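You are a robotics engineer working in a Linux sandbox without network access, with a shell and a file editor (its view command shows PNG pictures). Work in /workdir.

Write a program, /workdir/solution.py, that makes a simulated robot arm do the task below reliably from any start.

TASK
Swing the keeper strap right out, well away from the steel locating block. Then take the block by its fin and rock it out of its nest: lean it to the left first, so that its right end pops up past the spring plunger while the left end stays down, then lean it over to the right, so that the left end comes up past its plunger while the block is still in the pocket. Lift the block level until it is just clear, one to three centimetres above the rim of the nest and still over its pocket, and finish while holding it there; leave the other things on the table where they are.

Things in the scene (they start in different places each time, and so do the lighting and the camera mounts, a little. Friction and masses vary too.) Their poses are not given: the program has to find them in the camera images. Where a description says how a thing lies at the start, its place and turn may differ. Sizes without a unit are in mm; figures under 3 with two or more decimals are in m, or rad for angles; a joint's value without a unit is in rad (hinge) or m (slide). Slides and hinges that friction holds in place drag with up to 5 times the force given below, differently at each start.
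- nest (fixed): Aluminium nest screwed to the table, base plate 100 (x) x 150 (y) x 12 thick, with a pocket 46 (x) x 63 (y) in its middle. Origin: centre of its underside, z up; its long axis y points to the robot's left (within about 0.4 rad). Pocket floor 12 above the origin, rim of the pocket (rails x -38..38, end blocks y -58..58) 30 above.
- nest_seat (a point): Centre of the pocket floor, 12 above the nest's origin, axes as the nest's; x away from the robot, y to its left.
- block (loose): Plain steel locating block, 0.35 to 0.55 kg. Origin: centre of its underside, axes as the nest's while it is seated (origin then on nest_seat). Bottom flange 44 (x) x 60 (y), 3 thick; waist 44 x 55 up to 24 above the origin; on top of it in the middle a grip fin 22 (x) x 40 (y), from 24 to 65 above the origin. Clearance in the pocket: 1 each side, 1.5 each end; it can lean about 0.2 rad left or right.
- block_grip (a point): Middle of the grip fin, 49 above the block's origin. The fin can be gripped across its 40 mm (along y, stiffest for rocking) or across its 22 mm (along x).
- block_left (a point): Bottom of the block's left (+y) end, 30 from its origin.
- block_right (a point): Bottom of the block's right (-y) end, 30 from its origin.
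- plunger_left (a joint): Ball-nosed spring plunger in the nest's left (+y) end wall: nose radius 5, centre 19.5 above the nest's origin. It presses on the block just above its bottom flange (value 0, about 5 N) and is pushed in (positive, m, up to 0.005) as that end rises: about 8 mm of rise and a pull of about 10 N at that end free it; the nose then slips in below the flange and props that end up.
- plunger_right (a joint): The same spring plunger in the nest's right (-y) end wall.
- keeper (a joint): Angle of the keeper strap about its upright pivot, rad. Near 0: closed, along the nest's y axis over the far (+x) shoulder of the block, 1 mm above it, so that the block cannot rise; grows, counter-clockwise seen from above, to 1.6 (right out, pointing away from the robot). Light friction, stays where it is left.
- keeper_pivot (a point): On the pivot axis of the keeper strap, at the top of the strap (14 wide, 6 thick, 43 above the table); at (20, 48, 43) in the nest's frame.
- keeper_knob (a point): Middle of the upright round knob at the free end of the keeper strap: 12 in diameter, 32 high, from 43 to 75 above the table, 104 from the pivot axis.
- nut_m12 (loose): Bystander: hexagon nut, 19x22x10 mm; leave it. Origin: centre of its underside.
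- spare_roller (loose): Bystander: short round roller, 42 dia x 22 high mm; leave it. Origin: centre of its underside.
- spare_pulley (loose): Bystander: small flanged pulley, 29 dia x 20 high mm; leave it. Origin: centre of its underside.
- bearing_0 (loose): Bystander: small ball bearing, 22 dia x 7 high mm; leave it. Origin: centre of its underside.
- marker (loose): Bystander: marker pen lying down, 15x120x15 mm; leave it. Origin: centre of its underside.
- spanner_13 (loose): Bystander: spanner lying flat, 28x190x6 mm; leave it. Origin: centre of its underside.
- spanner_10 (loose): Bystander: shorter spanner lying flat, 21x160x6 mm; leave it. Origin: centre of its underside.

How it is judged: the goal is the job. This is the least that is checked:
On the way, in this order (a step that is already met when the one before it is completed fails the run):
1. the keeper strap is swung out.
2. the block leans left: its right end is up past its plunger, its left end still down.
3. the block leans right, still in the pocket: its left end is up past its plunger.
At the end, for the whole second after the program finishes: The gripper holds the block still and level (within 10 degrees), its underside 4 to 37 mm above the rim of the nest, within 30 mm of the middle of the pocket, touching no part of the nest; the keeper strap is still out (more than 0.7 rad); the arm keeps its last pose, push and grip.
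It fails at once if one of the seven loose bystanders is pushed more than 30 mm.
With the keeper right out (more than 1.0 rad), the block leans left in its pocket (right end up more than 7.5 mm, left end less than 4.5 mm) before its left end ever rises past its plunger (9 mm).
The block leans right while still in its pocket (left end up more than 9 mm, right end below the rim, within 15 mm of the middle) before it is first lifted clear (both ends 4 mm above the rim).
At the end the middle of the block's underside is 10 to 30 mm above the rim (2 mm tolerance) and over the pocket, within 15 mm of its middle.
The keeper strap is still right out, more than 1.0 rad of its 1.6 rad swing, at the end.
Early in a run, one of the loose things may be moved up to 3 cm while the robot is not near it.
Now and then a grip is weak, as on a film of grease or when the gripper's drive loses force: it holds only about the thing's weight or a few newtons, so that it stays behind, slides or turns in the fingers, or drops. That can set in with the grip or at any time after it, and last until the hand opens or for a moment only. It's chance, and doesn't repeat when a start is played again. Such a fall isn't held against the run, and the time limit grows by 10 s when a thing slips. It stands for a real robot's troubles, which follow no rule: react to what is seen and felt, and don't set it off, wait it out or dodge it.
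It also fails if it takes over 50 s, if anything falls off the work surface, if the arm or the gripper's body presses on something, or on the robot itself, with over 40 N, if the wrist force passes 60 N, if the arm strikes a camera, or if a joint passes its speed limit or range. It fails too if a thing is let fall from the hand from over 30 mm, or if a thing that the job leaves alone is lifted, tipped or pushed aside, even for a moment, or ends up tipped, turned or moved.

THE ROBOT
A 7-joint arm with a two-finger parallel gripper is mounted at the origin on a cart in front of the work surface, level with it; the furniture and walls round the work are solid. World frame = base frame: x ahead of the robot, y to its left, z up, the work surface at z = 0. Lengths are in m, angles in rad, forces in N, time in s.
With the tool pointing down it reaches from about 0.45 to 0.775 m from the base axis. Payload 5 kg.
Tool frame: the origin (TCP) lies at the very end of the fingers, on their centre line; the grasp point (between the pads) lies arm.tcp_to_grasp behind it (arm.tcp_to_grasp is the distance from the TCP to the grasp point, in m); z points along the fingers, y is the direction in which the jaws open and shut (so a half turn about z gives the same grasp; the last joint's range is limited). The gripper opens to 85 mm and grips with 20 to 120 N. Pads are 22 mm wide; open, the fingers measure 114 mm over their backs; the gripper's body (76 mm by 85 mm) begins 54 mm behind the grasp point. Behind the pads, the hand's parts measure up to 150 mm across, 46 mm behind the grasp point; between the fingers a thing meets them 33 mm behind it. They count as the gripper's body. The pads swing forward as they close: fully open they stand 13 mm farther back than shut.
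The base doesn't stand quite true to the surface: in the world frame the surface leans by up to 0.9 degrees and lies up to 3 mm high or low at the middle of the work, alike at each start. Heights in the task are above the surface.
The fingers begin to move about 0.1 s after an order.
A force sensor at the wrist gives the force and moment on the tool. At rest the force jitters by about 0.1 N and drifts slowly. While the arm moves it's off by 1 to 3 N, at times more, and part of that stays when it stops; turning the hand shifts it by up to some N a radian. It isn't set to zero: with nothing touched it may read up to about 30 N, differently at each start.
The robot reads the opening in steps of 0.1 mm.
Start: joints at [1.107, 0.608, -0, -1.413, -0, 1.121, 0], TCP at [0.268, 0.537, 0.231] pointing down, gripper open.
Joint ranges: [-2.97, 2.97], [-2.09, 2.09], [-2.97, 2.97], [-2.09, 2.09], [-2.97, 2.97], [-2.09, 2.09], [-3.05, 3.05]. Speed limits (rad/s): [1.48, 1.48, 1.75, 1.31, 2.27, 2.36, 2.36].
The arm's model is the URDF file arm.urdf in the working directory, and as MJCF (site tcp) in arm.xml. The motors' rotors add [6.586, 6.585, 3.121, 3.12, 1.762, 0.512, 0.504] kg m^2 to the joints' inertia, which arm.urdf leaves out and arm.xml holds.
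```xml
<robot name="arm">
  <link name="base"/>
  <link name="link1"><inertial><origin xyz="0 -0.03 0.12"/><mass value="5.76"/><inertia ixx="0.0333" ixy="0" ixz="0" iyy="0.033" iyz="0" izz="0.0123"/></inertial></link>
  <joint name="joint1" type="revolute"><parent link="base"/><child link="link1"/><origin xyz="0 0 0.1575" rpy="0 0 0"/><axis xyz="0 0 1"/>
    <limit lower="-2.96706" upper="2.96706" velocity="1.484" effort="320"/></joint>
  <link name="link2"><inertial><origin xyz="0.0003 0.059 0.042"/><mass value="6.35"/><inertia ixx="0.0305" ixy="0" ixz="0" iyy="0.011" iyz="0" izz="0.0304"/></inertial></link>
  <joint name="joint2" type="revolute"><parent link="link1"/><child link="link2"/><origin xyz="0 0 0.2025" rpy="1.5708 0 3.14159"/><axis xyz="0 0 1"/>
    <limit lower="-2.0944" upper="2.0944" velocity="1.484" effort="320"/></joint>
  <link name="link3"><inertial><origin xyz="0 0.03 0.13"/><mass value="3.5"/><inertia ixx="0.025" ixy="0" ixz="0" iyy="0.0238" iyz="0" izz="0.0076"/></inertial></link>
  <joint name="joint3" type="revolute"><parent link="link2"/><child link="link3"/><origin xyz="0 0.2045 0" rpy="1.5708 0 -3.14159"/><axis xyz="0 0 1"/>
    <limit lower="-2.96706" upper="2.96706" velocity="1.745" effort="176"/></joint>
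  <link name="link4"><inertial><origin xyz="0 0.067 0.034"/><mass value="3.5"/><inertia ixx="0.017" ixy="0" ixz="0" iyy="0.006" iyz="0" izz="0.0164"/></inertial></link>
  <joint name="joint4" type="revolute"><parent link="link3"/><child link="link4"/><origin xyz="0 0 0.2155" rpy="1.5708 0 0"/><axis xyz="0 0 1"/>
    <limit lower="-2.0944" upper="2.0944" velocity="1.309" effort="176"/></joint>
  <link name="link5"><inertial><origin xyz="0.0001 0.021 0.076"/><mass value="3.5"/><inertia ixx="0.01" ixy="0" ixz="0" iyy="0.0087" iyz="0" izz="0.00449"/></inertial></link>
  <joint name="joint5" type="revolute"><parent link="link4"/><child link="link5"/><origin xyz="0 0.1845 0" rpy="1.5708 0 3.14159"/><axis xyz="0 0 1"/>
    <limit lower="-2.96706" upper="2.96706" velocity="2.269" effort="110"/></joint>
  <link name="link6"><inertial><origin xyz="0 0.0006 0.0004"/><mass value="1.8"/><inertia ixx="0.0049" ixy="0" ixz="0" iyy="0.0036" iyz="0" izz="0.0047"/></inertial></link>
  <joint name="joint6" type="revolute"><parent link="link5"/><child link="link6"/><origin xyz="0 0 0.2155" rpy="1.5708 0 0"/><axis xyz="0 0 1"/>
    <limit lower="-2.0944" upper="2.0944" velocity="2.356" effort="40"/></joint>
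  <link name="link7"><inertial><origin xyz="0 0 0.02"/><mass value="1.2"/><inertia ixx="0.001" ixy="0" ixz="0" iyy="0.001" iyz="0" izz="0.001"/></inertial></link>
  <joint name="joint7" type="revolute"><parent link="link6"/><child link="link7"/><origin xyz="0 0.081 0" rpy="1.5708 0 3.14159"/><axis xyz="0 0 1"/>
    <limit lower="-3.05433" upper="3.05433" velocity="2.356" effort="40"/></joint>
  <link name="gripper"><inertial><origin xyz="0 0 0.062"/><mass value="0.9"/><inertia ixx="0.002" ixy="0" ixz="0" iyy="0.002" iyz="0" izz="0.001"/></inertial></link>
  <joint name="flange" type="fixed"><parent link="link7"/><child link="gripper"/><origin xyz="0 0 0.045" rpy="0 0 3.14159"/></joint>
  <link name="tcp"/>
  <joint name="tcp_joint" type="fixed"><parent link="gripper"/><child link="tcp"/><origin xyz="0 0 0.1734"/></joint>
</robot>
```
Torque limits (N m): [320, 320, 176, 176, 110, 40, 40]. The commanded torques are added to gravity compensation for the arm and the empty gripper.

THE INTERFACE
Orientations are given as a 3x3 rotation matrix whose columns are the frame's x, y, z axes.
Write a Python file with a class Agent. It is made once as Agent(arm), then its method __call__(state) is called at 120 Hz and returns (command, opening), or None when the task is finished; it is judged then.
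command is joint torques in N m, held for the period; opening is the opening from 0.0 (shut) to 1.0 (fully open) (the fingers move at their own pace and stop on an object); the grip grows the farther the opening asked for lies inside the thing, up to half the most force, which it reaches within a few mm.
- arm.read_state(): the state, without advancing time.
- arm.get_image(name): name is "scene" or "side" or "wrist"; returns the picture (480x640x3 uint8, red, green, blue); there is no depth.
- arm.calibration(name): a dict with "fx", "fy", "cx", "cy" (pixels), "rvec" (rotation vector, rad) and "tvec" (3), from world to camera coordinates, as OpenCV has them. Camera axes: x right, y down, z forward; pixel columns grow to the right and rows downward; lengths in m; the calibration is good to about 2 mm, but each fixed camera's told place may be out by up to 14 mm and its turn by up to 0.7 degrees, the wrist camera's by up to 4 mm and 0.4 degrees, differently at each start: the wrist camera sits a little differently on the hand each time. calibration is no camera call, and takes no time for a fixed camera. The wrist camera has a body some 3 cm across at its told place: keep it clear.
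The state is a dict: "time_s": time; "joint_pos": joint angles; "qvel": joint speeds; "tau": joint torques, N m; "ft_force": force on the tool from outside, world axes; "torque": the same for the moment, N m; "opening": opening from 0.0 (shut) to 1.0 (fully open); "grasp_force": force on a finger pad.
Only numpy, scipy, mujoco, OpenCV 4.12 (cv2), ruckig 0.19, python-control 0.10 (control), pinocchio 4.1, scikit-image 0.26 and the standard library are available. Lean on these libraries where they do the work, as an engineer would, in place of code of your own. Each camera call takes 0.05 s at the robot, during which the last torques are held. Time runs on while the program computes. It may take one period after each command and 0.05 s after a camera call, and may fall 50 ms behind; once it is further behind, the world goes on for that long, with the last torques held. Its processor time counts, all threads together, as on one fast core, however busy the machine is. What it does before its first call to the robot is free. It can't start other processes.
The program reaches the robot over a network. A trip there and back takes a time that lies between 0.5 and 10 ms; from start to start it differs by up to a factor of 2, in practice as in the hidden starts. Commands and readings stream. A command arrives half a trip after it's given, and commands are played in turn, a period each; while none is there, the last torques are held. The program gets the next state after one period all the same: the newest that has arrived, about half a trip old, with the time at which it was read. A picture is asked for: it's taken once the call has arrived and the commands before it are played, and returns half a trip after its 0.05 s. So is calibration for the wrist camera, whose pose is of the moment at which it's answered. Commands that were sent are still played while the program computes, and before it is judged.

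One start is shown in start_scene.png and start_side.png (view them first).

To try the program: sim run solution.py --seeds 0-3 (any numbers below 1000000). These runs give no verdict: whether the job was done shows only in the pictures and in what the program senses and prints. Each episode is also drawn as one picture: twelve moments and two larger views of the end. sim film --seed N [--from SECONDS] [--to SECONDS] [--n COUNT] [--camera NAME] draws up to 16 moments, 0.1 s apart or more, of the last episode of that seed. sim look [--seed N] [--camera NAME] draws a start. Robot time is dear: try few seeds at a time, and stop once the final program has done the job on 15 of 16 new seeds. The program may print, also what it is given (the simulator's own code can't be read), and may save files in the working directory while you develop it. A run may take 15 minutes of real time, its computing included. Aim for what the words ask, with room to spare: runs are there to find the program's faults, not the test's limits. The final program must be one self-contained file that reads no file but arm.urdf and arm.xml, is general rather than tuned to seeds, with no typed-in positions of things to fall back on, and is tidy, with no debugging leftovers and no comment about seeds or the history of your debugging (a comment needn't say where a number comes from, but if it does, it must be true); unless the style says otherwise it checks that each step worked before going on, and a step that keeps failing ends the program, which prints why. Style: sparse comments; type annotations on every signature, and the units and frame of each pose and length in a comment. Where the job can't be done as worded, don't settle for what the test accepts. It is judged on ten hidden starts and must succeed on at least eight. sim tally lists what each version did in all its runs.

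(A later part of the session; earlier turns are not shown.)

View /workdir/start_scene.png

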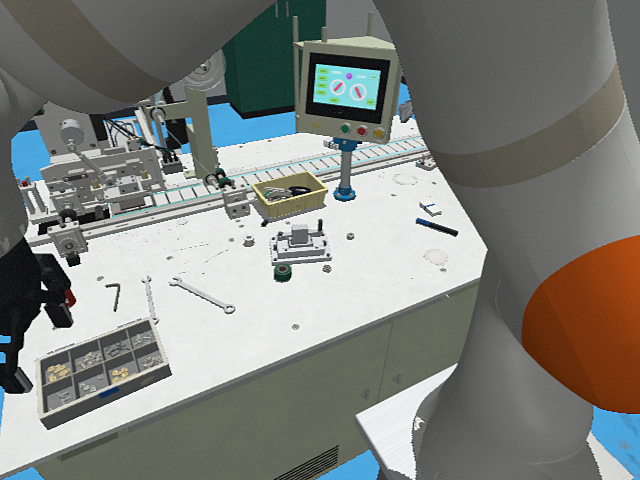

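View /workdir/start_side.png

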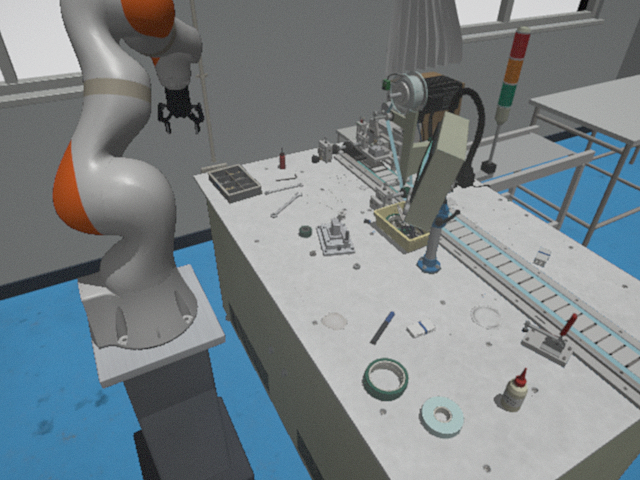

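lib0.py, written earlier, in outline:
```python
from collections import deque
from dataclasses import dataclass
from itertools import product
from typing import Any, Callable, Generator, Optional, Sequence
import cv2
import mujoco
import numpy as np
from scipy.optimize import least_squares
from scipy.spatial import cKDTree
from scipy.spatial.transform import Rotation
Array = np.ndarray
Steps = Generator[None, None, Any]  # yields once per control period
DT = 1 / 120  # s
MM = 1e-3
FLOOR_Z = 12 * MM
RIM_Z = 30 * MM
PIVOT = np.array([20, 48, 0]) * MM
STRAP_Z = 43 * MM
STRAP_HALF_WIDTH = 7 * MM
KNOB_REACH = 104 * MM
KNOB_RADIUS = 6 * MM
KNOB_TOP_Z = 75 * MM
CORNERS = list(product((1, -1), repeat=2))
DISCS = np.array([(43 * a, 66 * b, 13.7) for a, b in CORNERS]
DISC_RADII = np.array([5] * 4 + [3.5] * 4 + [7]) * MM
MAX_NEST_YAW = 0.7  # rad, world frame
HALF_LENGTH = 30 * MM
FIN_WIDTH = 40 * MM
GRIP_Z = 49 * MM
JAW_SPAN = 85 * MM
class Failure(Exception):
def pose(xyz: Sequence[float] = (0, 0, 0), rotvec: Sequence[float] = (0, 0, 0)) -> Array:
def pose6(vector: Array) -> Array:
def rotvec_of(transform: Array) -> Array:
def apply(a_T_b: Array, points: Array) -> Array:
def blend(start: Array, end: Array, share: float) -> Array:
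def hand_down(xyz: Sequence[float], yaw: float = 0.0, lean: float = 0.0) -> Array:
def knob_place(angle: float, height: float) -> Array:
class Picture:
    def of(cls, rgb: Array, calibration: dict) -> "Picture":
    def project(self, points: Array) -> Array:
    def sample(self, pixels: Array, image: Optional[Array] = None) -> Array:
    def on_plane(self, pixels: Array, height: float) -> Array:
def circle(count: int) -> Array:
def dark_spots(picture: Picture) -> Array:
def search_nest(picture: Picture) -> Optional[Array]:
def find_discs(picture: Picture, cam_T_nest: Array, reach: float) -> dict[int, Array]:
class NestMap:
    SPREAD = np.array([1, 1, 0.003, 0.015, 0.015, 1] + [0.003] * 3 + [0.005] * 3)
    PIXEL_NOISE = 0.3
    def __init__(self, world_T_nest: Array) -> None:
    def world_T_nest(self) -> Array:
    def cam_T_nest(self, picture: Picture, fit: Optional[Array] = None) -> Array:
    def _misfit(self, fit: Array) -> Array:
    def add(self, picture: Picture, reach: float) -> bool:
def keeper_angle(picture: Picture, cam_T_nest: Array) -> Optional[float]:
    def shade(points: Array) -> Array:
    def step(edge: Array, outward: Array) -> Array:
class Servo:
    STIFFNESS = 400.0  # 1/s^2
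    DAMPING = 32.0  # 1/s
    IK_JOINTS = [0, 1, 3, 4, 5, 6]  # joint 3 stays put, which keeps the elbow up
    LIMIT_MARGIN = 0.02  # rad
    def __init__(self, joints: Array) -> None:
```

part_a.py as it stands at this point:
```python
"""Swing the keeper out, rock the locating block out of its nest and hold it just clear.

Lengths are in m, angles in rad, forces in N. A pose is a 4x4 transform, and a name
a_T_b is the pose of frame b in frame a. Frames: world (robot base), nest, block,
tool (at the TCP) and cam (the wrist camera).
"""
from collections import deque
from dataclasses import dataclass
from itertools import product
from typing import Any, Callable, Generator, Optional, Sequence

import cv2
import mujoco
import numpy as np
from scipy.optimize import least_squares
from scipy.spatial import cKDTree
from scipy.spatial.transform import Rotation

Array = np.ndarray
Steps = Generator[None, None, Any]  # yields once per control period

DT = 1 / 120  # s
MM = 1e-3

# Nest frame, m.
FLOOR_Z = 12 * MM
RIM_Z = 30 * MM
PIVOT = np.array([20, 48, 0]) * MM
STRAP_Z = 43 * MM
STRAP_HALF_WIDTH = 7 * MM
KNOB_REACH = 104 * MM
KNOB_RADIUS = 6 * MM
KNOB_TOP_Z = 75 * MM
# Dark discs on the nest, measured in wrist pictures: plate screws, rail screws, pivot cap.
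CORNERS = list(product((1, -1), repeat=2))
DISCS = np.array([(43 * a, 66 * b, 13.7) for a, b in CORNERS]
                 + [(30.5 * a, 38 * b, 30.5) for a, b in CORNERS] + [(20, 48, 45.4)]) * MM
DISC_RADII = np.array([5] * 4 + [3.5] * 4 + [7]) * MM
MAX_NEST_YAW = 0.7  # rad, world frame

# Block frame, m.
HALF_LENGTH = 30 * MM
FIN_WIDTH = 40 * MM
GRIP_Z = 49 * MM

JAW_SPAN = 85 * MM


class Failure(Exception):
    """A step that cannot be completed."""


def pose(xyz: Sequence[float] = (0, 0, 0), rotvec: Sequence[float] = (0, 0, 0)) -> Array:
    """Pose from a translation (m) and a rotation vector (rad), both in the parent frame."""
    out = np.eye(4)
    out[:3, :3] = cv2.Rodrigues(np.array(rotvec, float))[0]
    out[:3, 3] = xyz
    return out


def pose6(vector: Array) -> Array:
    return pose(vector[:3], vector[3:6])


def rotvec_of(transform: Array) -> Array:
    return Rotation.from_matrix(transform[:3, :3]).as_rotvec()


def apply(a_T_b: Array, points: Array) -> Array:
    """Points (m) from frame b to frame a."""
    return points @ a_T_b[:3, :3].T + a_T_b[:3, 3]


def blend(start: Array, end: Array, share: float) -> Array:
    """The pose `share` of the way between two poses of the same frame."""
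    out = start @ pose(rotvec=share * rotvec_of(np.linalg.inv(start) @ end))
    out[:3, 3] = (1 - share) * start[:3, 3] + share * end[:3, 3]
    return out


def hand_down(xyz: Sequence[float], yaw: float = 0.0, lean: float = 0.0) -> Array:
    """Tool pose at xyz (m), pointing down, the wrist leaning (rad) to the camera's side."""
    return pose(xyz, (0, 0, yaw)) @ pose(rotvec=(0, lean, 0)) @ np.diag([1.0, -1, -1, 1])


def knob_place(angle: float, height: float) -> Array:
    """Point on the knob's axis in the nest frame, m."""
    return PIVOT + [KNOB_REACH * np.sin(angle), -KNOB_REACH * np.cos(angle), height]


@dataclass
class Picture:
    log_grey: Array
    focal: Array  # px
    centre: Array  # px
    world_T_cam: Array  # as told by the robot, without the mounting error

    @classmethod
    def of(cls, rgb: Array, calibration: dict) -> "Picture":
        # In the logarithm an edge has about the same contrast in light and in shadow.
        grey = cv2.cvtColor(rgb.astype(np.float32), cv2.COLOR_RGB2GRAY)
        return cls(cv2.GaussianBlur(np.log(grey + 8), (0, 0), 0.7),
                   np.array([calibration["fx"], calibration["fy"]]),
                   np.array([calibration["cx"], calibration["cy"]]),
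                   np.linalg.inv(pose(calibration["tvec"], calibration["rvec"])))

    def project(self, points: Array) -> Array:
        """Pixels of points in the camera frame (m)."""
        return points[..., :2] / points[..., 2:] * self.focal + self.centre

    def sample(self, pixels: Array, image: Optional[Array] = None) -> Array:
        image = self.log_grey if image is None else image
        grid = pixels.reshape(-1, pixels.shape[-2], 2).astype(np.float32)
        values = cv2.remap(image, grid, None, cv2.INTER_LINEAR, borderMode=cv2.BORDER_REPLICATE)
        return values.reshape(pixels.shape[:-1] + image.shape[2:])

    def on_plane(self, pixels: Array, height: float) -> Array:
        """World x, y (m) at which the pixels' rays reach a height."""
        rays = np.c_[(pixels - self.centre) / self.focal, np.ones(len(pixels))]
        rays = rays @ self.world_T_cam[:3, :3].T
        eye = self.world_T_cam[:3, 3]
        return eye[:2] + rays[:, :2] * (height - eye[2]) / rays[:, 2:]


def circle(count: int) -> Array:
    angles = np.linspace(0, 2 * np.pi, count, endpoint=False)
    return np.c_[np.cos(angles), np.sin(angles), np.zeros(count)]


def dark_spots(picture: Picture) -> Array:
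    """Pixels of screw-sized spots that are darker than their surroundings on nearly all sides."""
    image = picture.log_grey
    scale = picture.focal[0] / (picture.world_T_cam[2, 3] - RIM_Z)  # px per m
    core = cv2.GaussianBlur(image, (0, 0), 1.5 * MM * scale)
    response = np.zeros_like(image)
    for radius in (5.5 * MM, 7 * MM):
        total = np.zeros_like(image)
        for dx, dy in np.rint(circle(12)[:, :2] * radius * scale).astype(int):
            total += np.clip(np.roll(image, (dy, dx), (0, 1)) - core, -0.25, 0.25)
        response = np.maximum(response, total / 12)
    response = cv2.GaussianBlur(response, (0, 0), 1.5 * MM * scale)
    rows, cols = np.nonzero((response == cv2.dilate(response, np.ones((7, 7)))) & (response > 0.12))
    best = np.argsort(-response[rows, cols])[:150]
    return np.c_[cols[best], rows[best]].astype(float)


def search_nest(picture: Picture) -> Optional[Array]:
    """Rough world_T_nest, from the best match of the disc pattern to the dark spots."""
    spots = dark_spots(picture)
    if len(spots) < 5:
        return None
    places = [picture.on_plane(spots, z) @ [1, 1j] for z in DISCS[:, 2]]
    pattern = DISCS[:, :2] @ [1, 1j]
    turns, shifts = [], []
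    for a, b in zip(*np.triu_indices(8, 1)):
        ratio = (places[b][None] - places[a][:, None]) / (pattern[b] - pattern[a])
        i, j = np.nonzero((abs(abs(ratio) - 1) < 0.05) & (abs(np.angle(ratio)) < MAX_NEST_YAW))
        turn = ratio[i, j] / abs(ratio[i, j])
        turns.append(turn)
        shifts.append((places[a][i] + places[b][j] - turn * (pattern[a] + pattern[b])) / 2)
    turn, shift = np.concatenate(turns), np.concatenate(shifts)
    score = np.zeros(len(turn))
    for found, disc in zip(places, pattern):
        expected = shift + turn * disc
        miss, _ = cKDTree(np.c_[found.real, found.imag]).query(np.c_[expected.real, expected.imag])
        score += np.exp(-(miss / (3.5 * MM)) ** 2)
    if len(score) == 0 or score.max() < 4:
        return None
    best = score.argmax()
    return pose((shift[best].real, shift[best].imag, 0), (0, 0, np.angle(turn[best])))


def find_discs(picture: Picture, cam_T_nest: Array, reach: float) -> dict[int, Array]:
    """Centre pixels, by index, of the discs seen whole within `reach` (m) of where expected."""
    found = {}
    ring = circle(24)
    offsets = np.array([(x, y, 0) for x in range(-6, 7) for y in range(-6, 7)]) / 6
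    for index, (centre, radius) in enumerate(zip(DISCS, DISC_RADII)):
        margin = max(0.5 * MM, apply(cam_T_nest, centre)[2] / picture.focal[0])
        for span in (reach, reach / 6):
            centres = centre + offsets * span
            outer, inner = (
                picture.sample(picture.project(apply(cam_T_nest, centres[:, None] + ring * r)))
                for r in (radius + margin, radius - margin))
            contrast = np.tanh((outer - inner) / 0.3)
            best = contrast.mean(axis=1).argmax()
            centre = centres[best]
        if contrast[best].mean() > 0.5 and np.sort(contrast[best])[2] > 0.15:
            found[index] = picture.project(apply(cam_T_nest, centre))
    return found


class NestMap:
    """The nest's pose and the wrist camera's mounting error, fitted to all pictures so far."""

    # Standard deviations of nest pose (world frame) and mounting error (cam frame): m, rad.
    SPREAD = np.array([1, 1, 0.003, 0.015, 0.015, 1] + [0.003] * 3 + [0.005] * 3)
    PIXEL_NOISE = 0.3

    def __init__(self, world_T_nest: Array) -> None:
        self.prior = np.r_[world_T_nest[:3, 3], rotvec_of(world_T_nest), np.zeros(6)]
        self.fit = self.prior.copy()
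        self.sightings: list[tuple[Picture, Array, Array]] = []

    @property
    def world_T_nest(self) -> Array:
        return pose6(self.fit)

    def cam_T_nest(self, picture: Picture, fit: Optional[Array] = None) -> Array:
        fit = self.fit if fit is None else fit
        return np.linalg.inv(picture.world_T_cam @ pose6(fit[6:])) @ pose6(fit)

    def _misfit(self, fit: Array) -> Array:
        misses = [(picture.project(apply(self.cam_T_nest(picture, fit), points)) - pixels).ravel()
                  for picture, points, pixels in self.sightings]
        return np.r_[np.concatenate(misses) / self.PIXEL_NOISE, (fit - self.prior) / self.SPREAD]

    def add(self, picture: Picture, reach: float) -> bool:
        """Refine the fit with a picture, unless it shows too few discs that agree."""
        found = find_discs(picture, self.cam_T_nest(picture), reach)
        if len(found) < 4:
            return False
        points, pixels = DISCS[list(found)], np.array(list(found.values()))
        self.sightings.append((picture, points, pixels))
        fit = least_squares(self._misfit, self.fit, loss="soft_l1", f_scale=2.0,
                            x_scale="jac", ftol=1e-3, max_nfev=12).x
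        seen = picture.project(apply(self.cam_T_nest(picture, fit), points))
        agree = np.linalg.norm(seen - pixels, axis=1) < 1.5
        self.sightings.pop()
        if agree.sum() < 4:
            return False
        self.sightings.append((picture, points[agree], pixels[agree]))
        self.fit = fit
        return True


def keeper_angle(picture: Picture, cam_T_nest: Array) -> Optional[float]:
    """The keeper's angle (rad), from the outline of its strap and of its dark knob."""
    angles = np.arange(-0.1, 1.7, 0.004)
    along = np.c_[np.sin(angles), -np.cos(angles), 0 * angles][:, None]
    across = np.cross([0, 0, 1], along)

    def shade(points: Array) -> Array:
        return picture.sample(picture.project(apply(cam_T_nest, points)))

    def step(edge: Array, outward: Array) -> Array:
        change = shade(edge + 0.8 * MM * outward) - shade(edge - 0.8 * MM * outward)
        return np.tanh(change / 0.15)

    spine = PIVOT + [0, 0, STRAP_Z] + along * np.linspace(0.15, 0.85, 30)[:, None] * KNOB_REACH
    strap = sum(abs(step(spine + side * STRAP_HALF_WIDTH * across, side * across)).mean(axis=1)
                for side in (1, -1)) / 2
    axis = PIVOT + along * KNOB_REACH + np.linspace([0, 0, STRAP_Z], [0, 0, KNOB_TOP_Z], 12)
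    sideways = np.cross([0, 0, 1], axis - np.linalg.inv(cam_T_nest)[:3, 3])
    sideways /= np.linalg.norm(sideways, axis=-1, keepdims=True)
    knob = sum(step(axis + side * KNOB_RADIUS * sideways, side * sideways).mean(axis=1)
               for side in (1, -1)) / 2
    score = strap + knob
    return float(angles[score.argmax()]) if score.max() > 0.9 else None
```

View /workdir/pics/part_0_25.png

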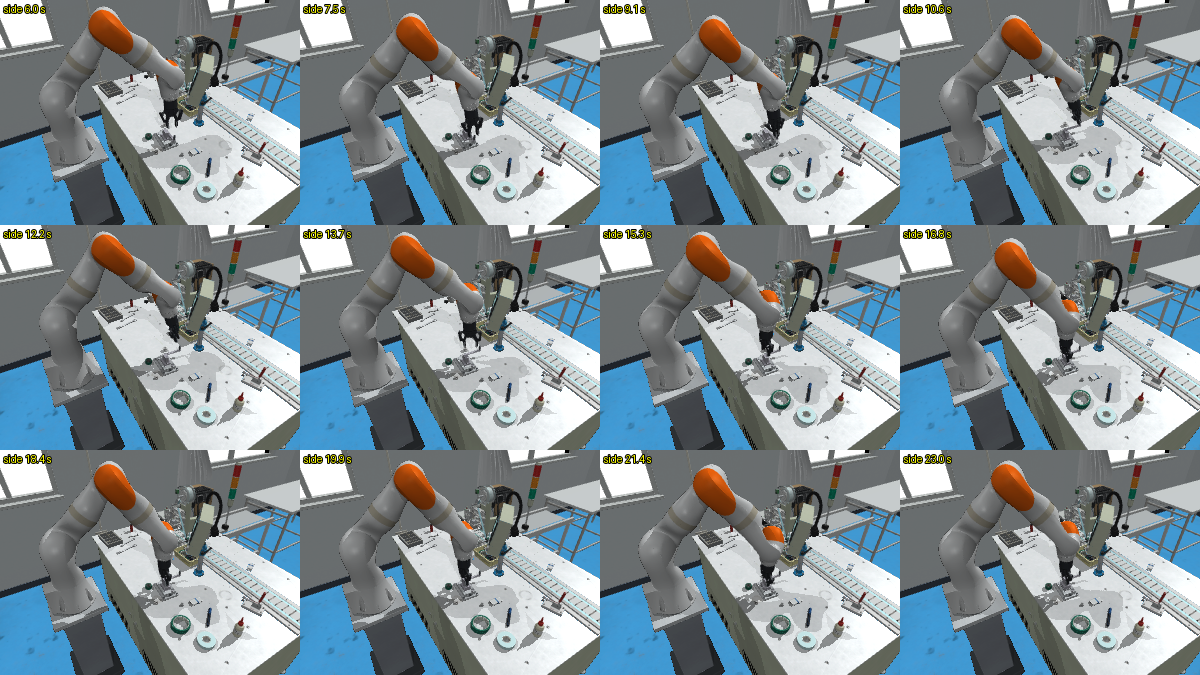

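```bash
cd /workdir; python3 - <<'E'
s=open('part_a.py').read()
a=s.index('def find_discs');b=s.index('class NestMap')
s=s[:a]+'''def square_grid(half_width: float, steps: int) -> Array:
    """Offsets in the x-y plane, m."""
    ticks = np.linspace(-half_width, half_width, 2 * steps + 1)
    return np.array(list(product(ticks, ticks, [0])))


def find_discs(picture: Picture, cam_T_nest: Array) -> dict[int, Array]:
    """Centre pixels, by index, of the discs that are seen whole near where they are expected."""
    def contrast(centres: Array, radius: float, margin: float, rays: int) -> Array:
        outer, inner = (
            picture.sample(picture.project(apply(cam_T_nest, centres[:, None] + circle(rays) * r)))
            for r in (radius + margin, radius - margin))
        return np.tanh((outer - inner) / 0.3)

    shifts = square_grid(12 * MM, 12)
    votes = sum(contrast(centre + shifts, radius, 1.5 * MM, 12).mean(axis=1)
                for centre, radius in zip(DISCS, DISC_RADII))
    margin = max(0.5 * MM, cam_T_nest[2, 3] / picture.focal[0])
    grids = square_grid(2.5 * MM, 5), square_grid(0.5 * MM, 5)
    found = {}
    for index, (centre, radius) in enumerate(zip(DISCS + shifts[votes.argmax()], DISC_RADII)):
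        for grid in grids:
            rims = contrast(centre + grid, radius, margin, 24)
            best = rims.mean(axis=1).argmax()
            centre = centre + grid[best]
        if rims[best].mean() > 0.5 and np.sort(rims[best])[2] > 0.1:
            found[index] = picture.project(apply(cam_T_nest, centre))
    return found


'''+s[b:]
s=s.replace('def add(self, picture: Picture, reach: float)','def add(self, picture: Picture)').replace('self.cam_T_nest(picture), reach)','self.cam_T_nest(picture))')
s=s.replace('''GRIP_Z = 49 * MM
''','''GRIP_Z = 49 * MM
# The edges that a camera above the block's far (+x) side sees, also while the fin is gripped.
BLOCK_EDGES = np.array([
    [(-11, -20, 65), (-11, 20, 65)], [(11, -20, 65), (11, 20, 65)],
    [(-11, 20, 65), (11, 20, 65)], [(-11, -20, 65), (11, -20, 65)],
    [(11, 20, 24), (11, 20, 65)], [(11, -20, 24), (11, -20, 65)],
    [(11, -20, 24), (11, 20, 24)], [(22, -27.5, 24), (22, 27.5, 24)],
    [(11, 27.5, 24), (22, 27.5, 24)], [(11, -27.5, 24), (22, -27.5, 24)]]) * MM
''')
open('part_a.py','w').write(s)
E
cat > part_b.py <<'E'

@dataclass(frozen=True)
class Rock:
    """The block's pose in the nest's y-z plane."""

    y: float  # m, middle of the underside from the middle of the pocket
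    z: float  # m, middle of the underside above the pocket floor
    roll: float  # rad about x; positive leans right

    @classmethod
    def of(cls, nest_T_block: Array) -> "Rock":
        return cls(nest_T_block[1, 3], nest_T_block[2, 3] - FLOOR_Z, rotvec_of(nest_T_block)[0])

    @property
    def nest_T_block(self) -> Array:
        return pose((0, self.y, FLOOR_Z + self.z), (self.roll, 0, 0))

    @property
    def left(self) -> float:
        """Height of the left end above the pocket floor, m."""
        return self.z + HALF_LENGTH * np.sin(self.roll)

    @property
    def right(self) -> float:
        """Height of the right end above the pocket floor, m."""
        return self.z - HALF_LENGTH * np.sin(self.roll)


class BlockFinder:
    """Fits the block's edges to a picture, anywhere in or above the pocket."""

    POINTS_PER_EDGE = 10
    # How far the block may stray from the nest's y-z plane: m (x), rad (about y and z).
    PLAY = np.array([1.5 * MM, 0.03, 0.03])

    def __init__(self) -> None:
        shares = np.linspace(0.1, 0.9, self.POINTS_PER_EDGE)[:, None]
        spans = BLOCK_EDGES[:, 1:] - BLOCK_EDGES[:, :1]
        self.points = BLOCK_EDGES[:, :1] + shares * spans  # edge, point, xyz in the block frame
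        self.weights = np.sqrt(np.linalg.norm(spans[:, 0], axis=1))
        self.weights /= self.weights.sum()
        rocks = [Rock(y * MM, z * MM, roll) for y, z, roll in product(
            np.arange(-3, 3.1, 1.5), np.arange(0, 44, 1.5), np.linspace(-0.24, 0.24, 17))]
        self.guesses = np.array([rock.nest_T_block for rock in rocks
                                 if min(rock.left, rock.right) > -1.5 * MM])
        self.guess_points = np.array([apply(guess, self.points[:, ::3]) for guess in self.guesses])

    def _outline(self, picture: Picture, cam_T_block: Array) -> tuple[Array, Array]:
        """Pixels along each edge, and each edge's unit normal in the picture."""
        pixels = picture.project(apply(cam_T_block, self.points))
        along = pixels[:, -1] - pixels[:, 0]
        return pixels, along[:, ::-1] * [1, -1] / np.linalg.norm(along, axis=1, keepdims=True)

    def _best_guesses(self, picture: Picture, slope: Array, cam_T_nest: Array) -> list[Array]:
        _, normals = self._outline(picture, cam_T_nest @ Rock(0, 15 * MM, 0).nest_T_block)
        pixels = picture.project(apply(cam_T_nest, self.guess_points.reshape(-1, 3)))
        pixels = pixels.reshape(*self.guess_points.shape[:-1], 2)
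        small = cv2.resize(slope, None, fx=0.5, fy=0.5, interpolation=cv2.INTER_AREA)
        score = np.zeros(len(self.guesses))
        for edge, normal in enumerate(normals):
            near = cv2.dilate(edge_strength(small, normal.astype(np.float32)), np.ones((2, 2)))
            near = cv2.GaussianBlur(near, (0, 0), 0.8)
            score += self.weights[edge] * picture.sample(pixels[:, edge] / 2 + 0.25, near).mean(1)
        chosen = []
        for _ in range(6):
            best = score.argmax()
            chosen.append(self.guesses[best])
            apart = abs(self.guess_points - self.guess_points[best]).max(axis=(1, 2, 3))
            score[apart < 2.5 * MM] = 0
        return chosen

    def _refine(self, picture: Picture, slope: Array, cam_T_nest: Array,
                nest_T_block: Array) -> tuple[float, Array]:
        """How well the edges fit (0 to 1) and the refined nest_T_block."""
        for reach in (5, 4, 3, 2, 2):  # px
            pixels, normals = self._outline(picture, cam_T_nest @ nest_T_block)
            normals = normals[:, None]
            offsets = np.linspace(-reach, reach, 4 * reach + 1)
            slopes = picture.sample(pixels[:, :, None] + offsets[:, None] * normals[:, None], slope)
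            across = abs((slopes * normals[:, None]).sum(axis=-1))
            peak = (across * np.exp(-(offsets / reach) ** 2 / 2)).argmax(axis=-1)
            trust = np.take_along_axis(edge_strength(slopes, normals[:, None]), peak[..., None], -1)
            miss, trust = offsets[peak].ravel(), trust.ravel()
            moved = [picture.project(apply(cam_T_nest @ nest_T_block @ pose6(nudge), self.points))
                     for nudge in np.eye(6) * 1e-5]
            jacobian = ((np.array(moved) - pixels) * normals).sum(axis=-1).reshape(6, -1).T / 1e-5
            stray = np.r_[nest_T_block[0, 3], rotvec_of(nest_T_block)[1:]] / self.PLAY
            prior = np.eye(6)[[0, 4, 5]] / self.PLAY[:, None]
            step = np.zeros(6)
            for _ in range(3):
                weight = trust / (1 + (2 * (miss - jacobian @ step) / reach) ** 2) / 4
                step = np.linalg.solve(
                    jacobian.T * weight @ jacobian + prior.T @ prior + 100 * np.eye(6),
                    jacobian.T * weight @ miss - prior.T @ stray)
            nest_T_block = nest_T_block @ pose6(step)
        pixels, normals = self._outline(picture, cam_T_nest @ nest_T_block)
        strength = edge_strength(picture.sample(pixels, slope), normals[:, None])
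        return float(strength.mean(axis=1) @ self.weights), nest_T_block

    def find(self, picture: Picture, cam_T_nest: Array, expected: Array) -> Optional[Array]:
        """nest_T_block, or None; `expected` is a nest_T_block that is tried along with a search."""
        slope = np.dstack([cv2.Sobel(picture.log_grey, -1, *order, scale=1 / 8)
                           for order in ((1, 0), (0, 1))])
        starts = [expected] + self._best_guesses(picture, slope, cam_T_nest)
        fits = [self._refine(picture, slope, cam_T_nest, start) for start in starts]
        self.fits = fits
        quality, nest_T_block = max(fits, key=lambda fit: fit[0])
        return nest_T_block if quality > 0.5 else None


def edge_strength(slope: Array, normal: Array) -> Array:
    """0 to 1: how clearly the picture's slope (..., 2) shows an edge with that normal."""
    across = slope[..., 0] * normal[..., 0] + slope[..., 1] * normal[..., 1]
    along = slope[..., 0] * normal[..., 1] - slope[..., 1] * normal[..., 0]
    return across ** 2 / (across ** 2 + 6 * along ** 2 + 0.015 ** 2)

E
cat > t3.py <<'E'
from lib0 import *
import pickle,glob,time,sys
cv2.setNumThreads(1)
np.set_printoptions(precision=3,suppress=True,linewidth=170)
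t=time.process_time();bf=BlockFinder();print(time.process_time()-t,len(bf.guesses));out=[]
for f in sys.argv[1:]:
    d=pickle.load(open(f,'rb'));P=[Picture.of(v['img'],v['cal']) for v in d['views']]
    n=NestMap(search_nest(P[0]))
    for p in P[:5]:
        t=time.process_time();print(n.add(p),len(n.sightings[-1][1]),n.fit*1e3,time.process_time()-t)
    for p,v in list(zip(P,d['views']))[4:]:
        C=n.cam_T_nest(p);t=time.process_time();B=bf.find(p,C,Rock(0,.03,0).nest_T_block);t=time.process_time()-t
        H=np.linalg.inv(v['tool'])@n.world_T_nest@B;r=Rock.of(B)
        print(B[:3,3]*1e3-[0,0,12],rotvec_of(B),f'L{r.left*1e3:.1f} R{r.right*1e3:.1f}',H[:3,3]*1e3,f'{t:.3f}',[(round(q,2),round(float(b[2,3]*1e3-12),1)) for q,b in bf.fits])
        im=cv2.resize(v['img'][180:,190:550,::-1],None,fx=2,fy=2,interpolation=cv2.INTER_CUBIC)
        for u in bf._outline(p,C@B)[0].reshape(-1,2): cv2.circle(im,tuple(np.rint((u-[190,180])*2+.5).astype(int)),1,(0,0,255),-1)
        out.append(im)
while len(out)%3:out.append(out[0]*0)
cv2.imwrite('m.png',np.vstack([np.hstack(out[i:i+3]) for i in range(0,len(out),3)]))
E
cat part_a.py part_b.py part_c.py > lib0.py; OMP_NUM_THREADS=1 python3 t3.py data/r_*
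```

View /workdir/m.png

```text
0.08425412500000007 2380
True 7 [578.054  42.852   1.421  -0.989  -8.025 360.946   0.001  -0.002   1.421  -1.127   0.144   0.001] 0.030308169999999968
True 7 [580.474  40.438   2.232  -4.513  -8.844 360.872   0.998  -2.118   0.883  -0.543   2.718   0.164] 0.04486044499999997
False 7 [580.474  40.438   2.232  -4.513  -8.844 360.872   0.998  -2.118   0.883  -0.543   2.718   0.164] 0.022169279999999958
False 7 [580.474  40.438   2.232  -4.513  -8.844 360.872   0.998  -2.118   0.883  -0.543   2.718   0.164] 0.022099432999999946
True 8 [581.211  40.512   2.268  -3.405  -9.62  360.365   1.556  -2.709   0.628  -0.339   1.501   0.508] 0.031810115999999944
[-1.026 -0.148 -2.025] [-0.004  0.009  0.003] L-2.1 R-1.9 [-0.229  0.289 88.234] 0.057 [(0.36, 35.7), (0.81, -2.5), (0.81, -2.0), (0.69, -0.9), (0.81, -2.4), (0.59, 6.7), (0.64, 4.4)]
[0.388 1.386 1.766] [-0.008  0.02   0.002] L1.5 R2.0 [ 0.059 -1.714 29.729] 0.054 [(0.28, 31.0), (0.72, 1.2), (0.67, 3.1), (0.7, 2.1), (0.7, 1.1), (0.74, 1.8), (0.39, 13.4)]
[-0.971 -0.153  2.307] [-0.191  0.     0.003] L-3.4 R8.0 [-1.373 -0.422 34.438] 0.051 [(0.2, 34.6), (0.88, 2.1), (0.88, 2.1), (0.88, 2.3), (0.8, 4.9), (0.59, 4.7), (0.75, 6.0)]
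[-1.616  0.655 11.502] [0.111 0.    0.008] L14.8 R8.2 [-1.53   0.572 34.576] 0.058 [(0.18, 30.5), (0.8, 11.6), (0.73, 17.2), (0.69, 15.9), (0.8, 11.5), (0.68, 15.8), (0.73, 17.5)]
[-0.336  1.862 39.258] [0.026 0.034 0.001] L40.1 R38.5 [-0.006 -1.893 29.434] 0.055 [(0.49, 34.0), (0.7, 37.8), (0.73, 39.3), (0.7, 37.8), (0.7, 37.9), (0.71, 37.6), (0.69, 39.1)]
True 8 [ 503.114 -206.956    0.81     1.575  -13.348 -102.309    0.      -0.001    0.81    -1.352   -0.396   -0.   ] 0.03542892799999997
True 8 [ 502.731 -209.246    2.387   -3.544   -9.589 -104.702   -0.417   -1.217    0.702   -3.388    4.957    2.114] 0.04807405599999992
False 8 [ 502.731 -209.246    2.387   -3.544   -9.589 -104.702   -0.417   -1.217    0.702   -3.388    4.957    2.114] 0.015670480999999903
True 4 [ 503.645 -211.417    3.93    -1.733  -11.447 -103.521    1.672   -1.732   -1.012   -3.386    4.954    0.451] 0.036229832999999934
True 8 [ 503.646 -211.392    3.497   -1.613  -11.578 -104.404    1.75    -1.775   -0.765   -2.991    4.674    1.531] 0.03418948699999991
[-0.868  0.051 -1.742] [-0.004  0.008  0.001] L-1.9 R-1.6 [-0.38   2.166 86.922] 0.066 [(0.25, 27.3), (0.86, -1.2), (0.86, -1.3), (0.87, -1.4), (0.86, -1.2), (0.89, -1.7), (0.87, -1.4)]
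[-0.924  1.514 -3.201] [ 0.003 -0.001 -0.003] L-3.1 R-3.3 [-0.759 -0.06  33.613] 0.047 [(0.26, 30.6), (0.82, -3.2), (0.63, 2.9), (0.72, 4.3), (0.72, 2.6), (0.64, -1.7), (0.61, 6.7)]
[-0.25   1.289  5.429] [-0.21   0.026  0.007] L-0.8 R11.7 [-0.368  0.239 30.314] 0.041 [(0.21, 33.0), (0.82, 2.2), (0.82, 5.4), (0.74, 5.9), (0.77, 8.3), (0.74, 7.6), (0.74, 7.0)]
[-0.894  2.83  14.768] [0.118 0.025 0.006] L18.3 R11.2 [-0.053 -0.365 29.988] 0.046 [(0.2, 31.2), (0.75, 14.8), (0.72, 17.1), (0.68, 16.0), (0.69, 10.8), (0.73, 15.6), (0.64, 15.0)]
[-0.912  2.538 38.027] [-0.019  0.028  0.002] L37.4 R38.6 [ 0.024 -0.069 29.559] 0.066 [(0.4, 33.7), (0.76, 38.0), (0.69, 38.5), (0.69, 38.5), (0.76, 38.0), (0.67, 37.2), (0.6, 37.8)]
```

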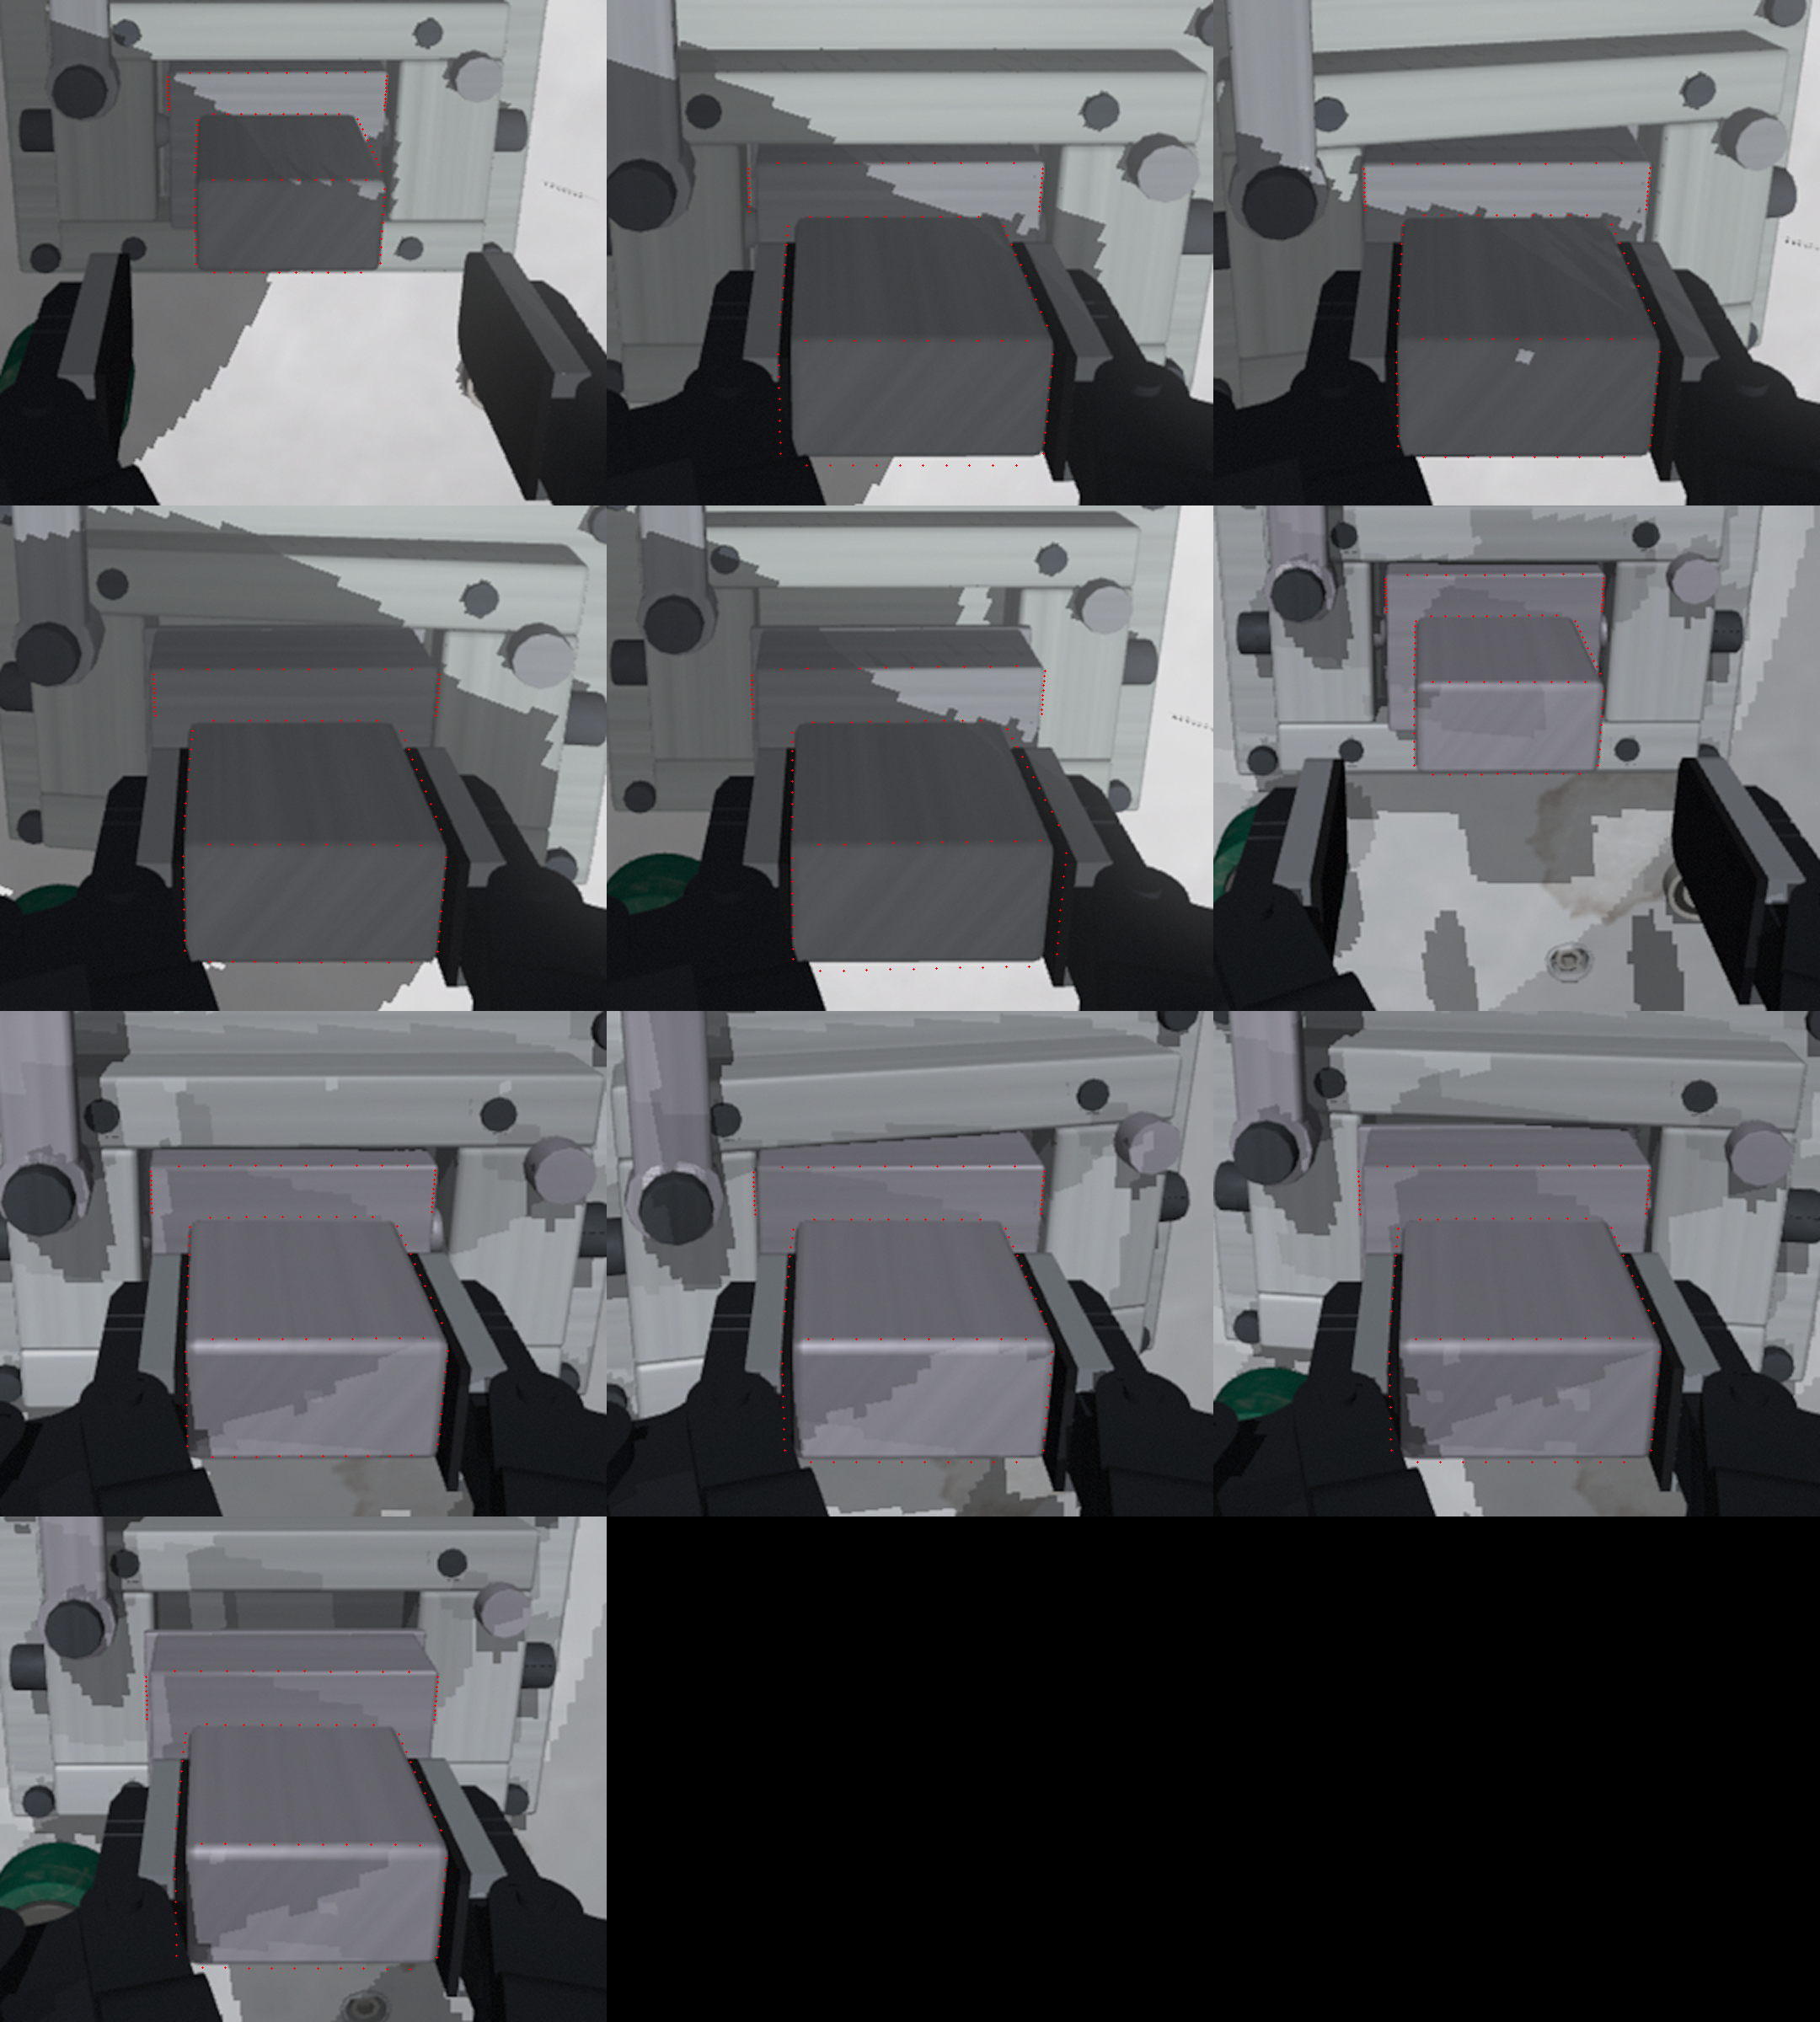

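```bash
cd /workdir; python3 - <<'E'
s=open('part_a.py').read()
a=s.index('# The edges that a camera');b=s.index('JAW_SPAN =')
s=s[:a]+'''# The edges that a camera above the block's far (+x) side sees. They are rounded, so they show a
# little inside the stated sizes. The first four border on the pads and run clockwise round the
# fin, seen from above.
BLOCK_EDGES = np.array([
    [(-10, 19.6, 64.6), (10, 19.6, 64.6)], [(10, -19.6, 64.6), (-10, -19.6, 64.6)],
    [(10.6, 19.6, 64), (10.6, 19.6, 25)], [(10.6, -19.6, 25), (10.6, -19.6, 64)],
    [(-10.6, -19, 64.6), (-10.6, 19, 64.6)], [(10.6, -19, 64.6), (10.6, 19, 64.6)],
    [(10.6, -19, 24.2), (10.6, 19, 24.2)], [(21.6, -27, 23.6), (21.6, 27, 23.6)],
    [(11, 27.3, 23.6), (21, 27.3, 23.6)], [(11, -27.3, 23.6), (21, -27.3, 23.6)]]) * MM
PAD_EDGES = 4

'''+s[b:]
open('part_a.py','w').write(s)
E
cat > part_b.py <<'E'

@dataclass(frozen=True)
class Rock:
    """The block's pose in the nest's y-z plane."""

    y: float  # m, middle of the underside from the middle of the pocket
    z: float  # m, middle of the underside above the pocket floor
    roll: float  # rad about x; positive leans right

    @classmethod
    def of(cls, nest_T_block: Array) -> "Rock":
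        return cls(nest_T_block[1, 3], nest_T_block[2, 3] - FLOOR_Z, rotvec_of(nest_T_block)[0])

    @property
    def nest_T_block(self) -> Array:
        return pose((0, self.y, FLOOR_Z + self.z), (self.roll, 0, 0))

    @property
    def left(self) -> float:
        """Height of the left end above the pocket floor, m."""
        return self.z + HALF_LENGTH * np.sin(self.roll)

    @property
    def right(self) -> float:
        """Height of the right end above the pocket floor, m."""
        return self.z - HALF_LENGTH * np.sin(self.roll)

    def __str__(self) -> str:
        return (f"left end {self.left / MM:.1f} mm, right end {self.right / MM:.1f} mm above the "
                f"floor, {self.y / MM:.1f} mm off centre")


def edge_strength(slope: Array, normal: Array, one_way: Array) -> Array:
    """0 to 1: how clearly the brightness slope (..., 2) shows an edge with that normal.

    Where `one_way` holds, only an edge that is brighter on the normal's side counts.
    """
    across = slope[..., 0] * normal[..., 0] + slope[..., 1] * normal[..., 1]
    along = slope[..., 0] * normal[..., 1] - slope[..., 1] * normal[..., 0]
    return across ** 2 / (across ** 2 + 6 * along ** 2 + 0.015 ** 2) * (~one_way | (across > 0))


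class BlockFinder:
    """Fits the block's edges to a picture, anywhere in or above the pocket."""

    # How far the block may stray from the nest's y-z plane: m (x), rad (about y and z).
    PLAY = np.array([0.7 * MM, 0.015, 0.015])

    def __init__(self) -> None:
        spans = BLOCK_EDGES[:, 1:] - BLOCK_EDGES[:, :1]
        self.points = BLOCK_EDGES[:, :1] + np.linspace(0.05, 0.95, 10)[:, None] * spans
        self.weights = np.sqrt(np.linalg.norm(spans[:, 0], axis=1))
        self.weights /= self.weights.sum()
        rocks = [Rock(y * MM, z * MM, roll) for y, z, roll in product(
            np.arange(-3, 3.1, 1), np.arange(0, 44, 1.25), np.linspace(-0.225, 0.225, 19))]
        self.guesses = np.array([rock.nest_T_block for rock in rocks
                                 if min(rock.left, rock.right) > -1.5 * MM])
        self.guess_points = np.array([apply(guess, self.points[:, ::3]) for guess in self.guesses])

    def _outline(self, picture: Picture, cam_T_block: Array) -> tuple[Array, Array]:
        """Pixels along each edge, and each edge's unit normal in the picture."""
        pixels = picture.project(apply(cam_T_block, self.points))
        along = pixels[:, -1] - pixels[:, 0]
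        return pixels, along[:, ::-1] * [-1, 1] / np.linalg.norm(along, axis=1, keepdims=True)

    def _best_guesses(self, picture: Picture, slope: Array, one_way: Array,
                      cam_T_nest: Array) -> list[Array]:
        _, normals = self._outline(picture, cam_T_nest @ Rock(0, 15 * MM, 0).nest_T_block)
        pixels = picture.project(apply(cam_T_nest, self.guess_points.reshape(-1, 3)))
        pixels = pixels.reshape(*self.guess_points.shape[:-1], 2)
        small = cv2.resize(slope, None, fx=0.5, fy=0.5, interpolation=cv2.INTER_AREA)
        score = np.zeros(len(self.guesses))
        for edge, normal in enumerate(normals.astype(np.float32)):
            near = cv2.GaussianBlur(edge_strength(small, normal, one_way[edge]), (0, 0), 1.0)
            score += self.weights[edge] * picture.sample(pixels[:, edge] / 2 - 0.25, near).mean(1)
        chosen = []
        for _ in range(6):
            best = score.argmax()
            chosen.append(self.guesses[best])
            apart = abs(self.guess_points - self.guess_points[best]).max(axis=(1, 2, 3))
            score[apart < 2.2 * MM] = 0
        return chosen

    def _refine(self, picture: Picture, slope: Array, one_way: Array, cam_T_nest: Array,
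                nest_T_block: Array) -> tuple[float, Array]:
        """How well the edges fit (0 to 1) and the refined nest_T_block."""
        prior = np.eye(6)[[0, 4, 5]] / self.PLAY[:, None]
        for reach in (5, 4, 3, 2, 2):  # px
            pixels, normals = self._outline(picture, cam_T_nest @ nest_T_block)
            normal = normals[:, None, None]
            offsets = np.linspace(-reach, reach, 4 * reach + 1)
            slopes = picture.sample(pixels[:, :, None] + offsets[:, None] * normal, slope)
            strength = edge_strength(slopes, normal, one_way[:, None, None])
            steepness = np.linalg.norm(slopes, axis=-1) * np.exp(-(offsets / reach) ** 2 / 2)
            peak = (strength * steepness).argmax(axis=-1)
            miss = offsets[peak].ravel()
            trust = np.take_along_axis(strength, peak[..., None], -1).ravel()
            moved = [picture.project(apply(cam_T_nest @ nest_T_block @ pose6(nudge), self.points))
                     for nudge in np.eye(6) * 1e-5]
            jacobian = ((moved - pixels) * normals[:, None]).sum(axis=-1).reshape(6, -1).T / 1e-5
            stray = np.r_[nest_T_block[0, 3], rotvec_of(nest_T_block)[1:]] / self.PLAY
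            step = np.zeros(6)
            for _ in range(3):
                weight = trust / (4 + (4 * (miss - jacobian @ step) / reach) ** 2)
                step = np.linalg.solve(
                    jacobian.T * weight @ jacobian + prior.T @ prior + 100 * np.eye(6),
                    jacobian.T * weight @ miss - prior.T @ stray)
            nest_T_block = nest_T_block @ pose6(step)
        pixels, normals = self._outline(picture, cam_T_nest @ nest_T_block)
        strength = edge_strength(picture.sample(pixels, slope), normals[:, None], one_way[:, None])
        return float(strength.mean(axis=1) @ self.weights), nest_T_block

    def find(self, picture: Picture, cam_T_nest: Array, expected: Rock,
             gripped: bool) -> Optional[Array]:
        """nest_T_block, or None if the block is not seen."""
        slope = np.dstack([cv2.Sobel(picture.log_grey, -1, *order, scale=1 / 8)
                           for order in ((1, 0), (0, 1))])
        one_way = gripped & (np.arange(len(BLOCK_EDGES)) < PAD_EDGES)  # the pads are black
        starts = [expected.nest_T_block] + self._best_guesses(picture, slope, one_way, cam_T_nest)
        fits = [self._refine(picture, slope, one_way, cam_T_nest, start) for start in starts]
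        self.fits = fits
        quality, nest_T_block = max(fits, key=lambda fit: fit[0])
        return nest_T_block if quality > 0.55 else None

E
sed -i 's/Rock(0,.03,0).nest_T_block)/Rock(0,.03,0),v["state"]["grasp_force"]>5)/' t3.py
cat part_a.py part_b.py part_c.py > lib0.py; OMP_NUM_THREADS=1 python3 t3.py data/r_* | grep -v '^[TF]'
```

```text
0.13113825700000004 4508
[0.31  0.294 1.037] [-0.003  0.009  0.002] L1.0 R1.1 [ 1.103 -0.146 85.169] 0.068 [(0.33, 37.4), (0.85, 1.0), (0.85, 1.1), (0.86, 1.0), (0.71, 1.5), (0.85, 1.1), (0.85, 1.2)]
[-0.006  0.408 -0.609] [-0.004  0.008  0.002] L-0.7 R-0.5 [-0.335 -0.737 32.105] 0.070 [(0.24, 30.3), (0.82, -0.5), (0.83, -0.6), (0.82, -0.5), (0.82, -0.6), (0.82, -0.5), (0.38, 10.8)]
[-0.019  0.414  4.389] [-0.191  0.008  0.003] L-1.3 R10.1 [-0.423 -0.593 32.287] 0.068 [(0.06, 29.5), (0.87, 4.5), (0.87, 4.5), (0.87, 4.5), (0.49, 5.6), (0.42, 4.2), (0.87, 4.4)]
[-0.22   0.82  14.109] [0.114 0.006 0.005] L17.5 R10.7 [-0.137  0.069 32.01 ] 0.071 [(0.13, 29.2), (0.82, 14.5), (0.84, 14.1), (0.84, 14.1), (0.84, 14.1), (0.82, 14.5), (0.83, 14.2)]
[-0.238  1.139 36.926] [ 0.003  0.006 -0.001] L37.0 R36.8 [ 0.093 -1.172 31.766] 0.070 [(0.34, 35.9), (0.8, 36.9), (0.8, 36.8), (0.8, 36.9), (0.8, 36.9), (0.8, 36.9), (0.8, 36.9)]
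[-0.027  0.108 -0.104] [-0.006  0.011  0.003] L-0.3 R0.1 [ 0.456  2.112 85.281] 0.066 [(0.22, 28.2), (0.86, -0.1), (0.86, -0.1), (0.86, -0.1), (0.86, -0.1), (0.86, -0.1), (0.86, -0.3)]
[-0.081  1.457 -0.874] [-0.003  0.01  -0.002] L-1.0 R-0.8 [ 0.083  0.003 31.285] 0.066 [(0.2, 31.7), (0.85, -0.9), (0.76, -0.8), (0.77, -0.8), (0.85, -0.9), (0.65, -1.1), (0.5, 0.1)]
[0.537 1.654 4.851] [-0.185 -0.001  0.001] L-0.7 R10.4 [ 0.419 -0.229 30.812] 0.067 [(0.11, 32.3), (0.83, 4.5), (0.84, 4.9), (0.84, 4.5), (0.69, 5.8), (0.49, 4.5), (0.49, 4.1)]
[-0.598  2.238 13.149] [0.122 0.005 0.004] L16.8 R9.5 [ 0.247  0.43  31.517] 0.068 [(0.12, 30.9), (0.78, 13.9), (0.77, 14.0), (0.81, 13.3), (0.81, 13.1), (0.81, 13.3), (0.77, 13.6)]
[-0.649  1.773 36.271] [-0.013  0.008  0.003] L35.9 R36.7 [ 0.292  0.694 31.315] 0.069 [(0.32, 34.2), (0.83, 36.5), (0.85, 36.3), (0.84, 36.2), (0.73, 36.9), (0.64, 35.9), (0.84, 36.3)]
```

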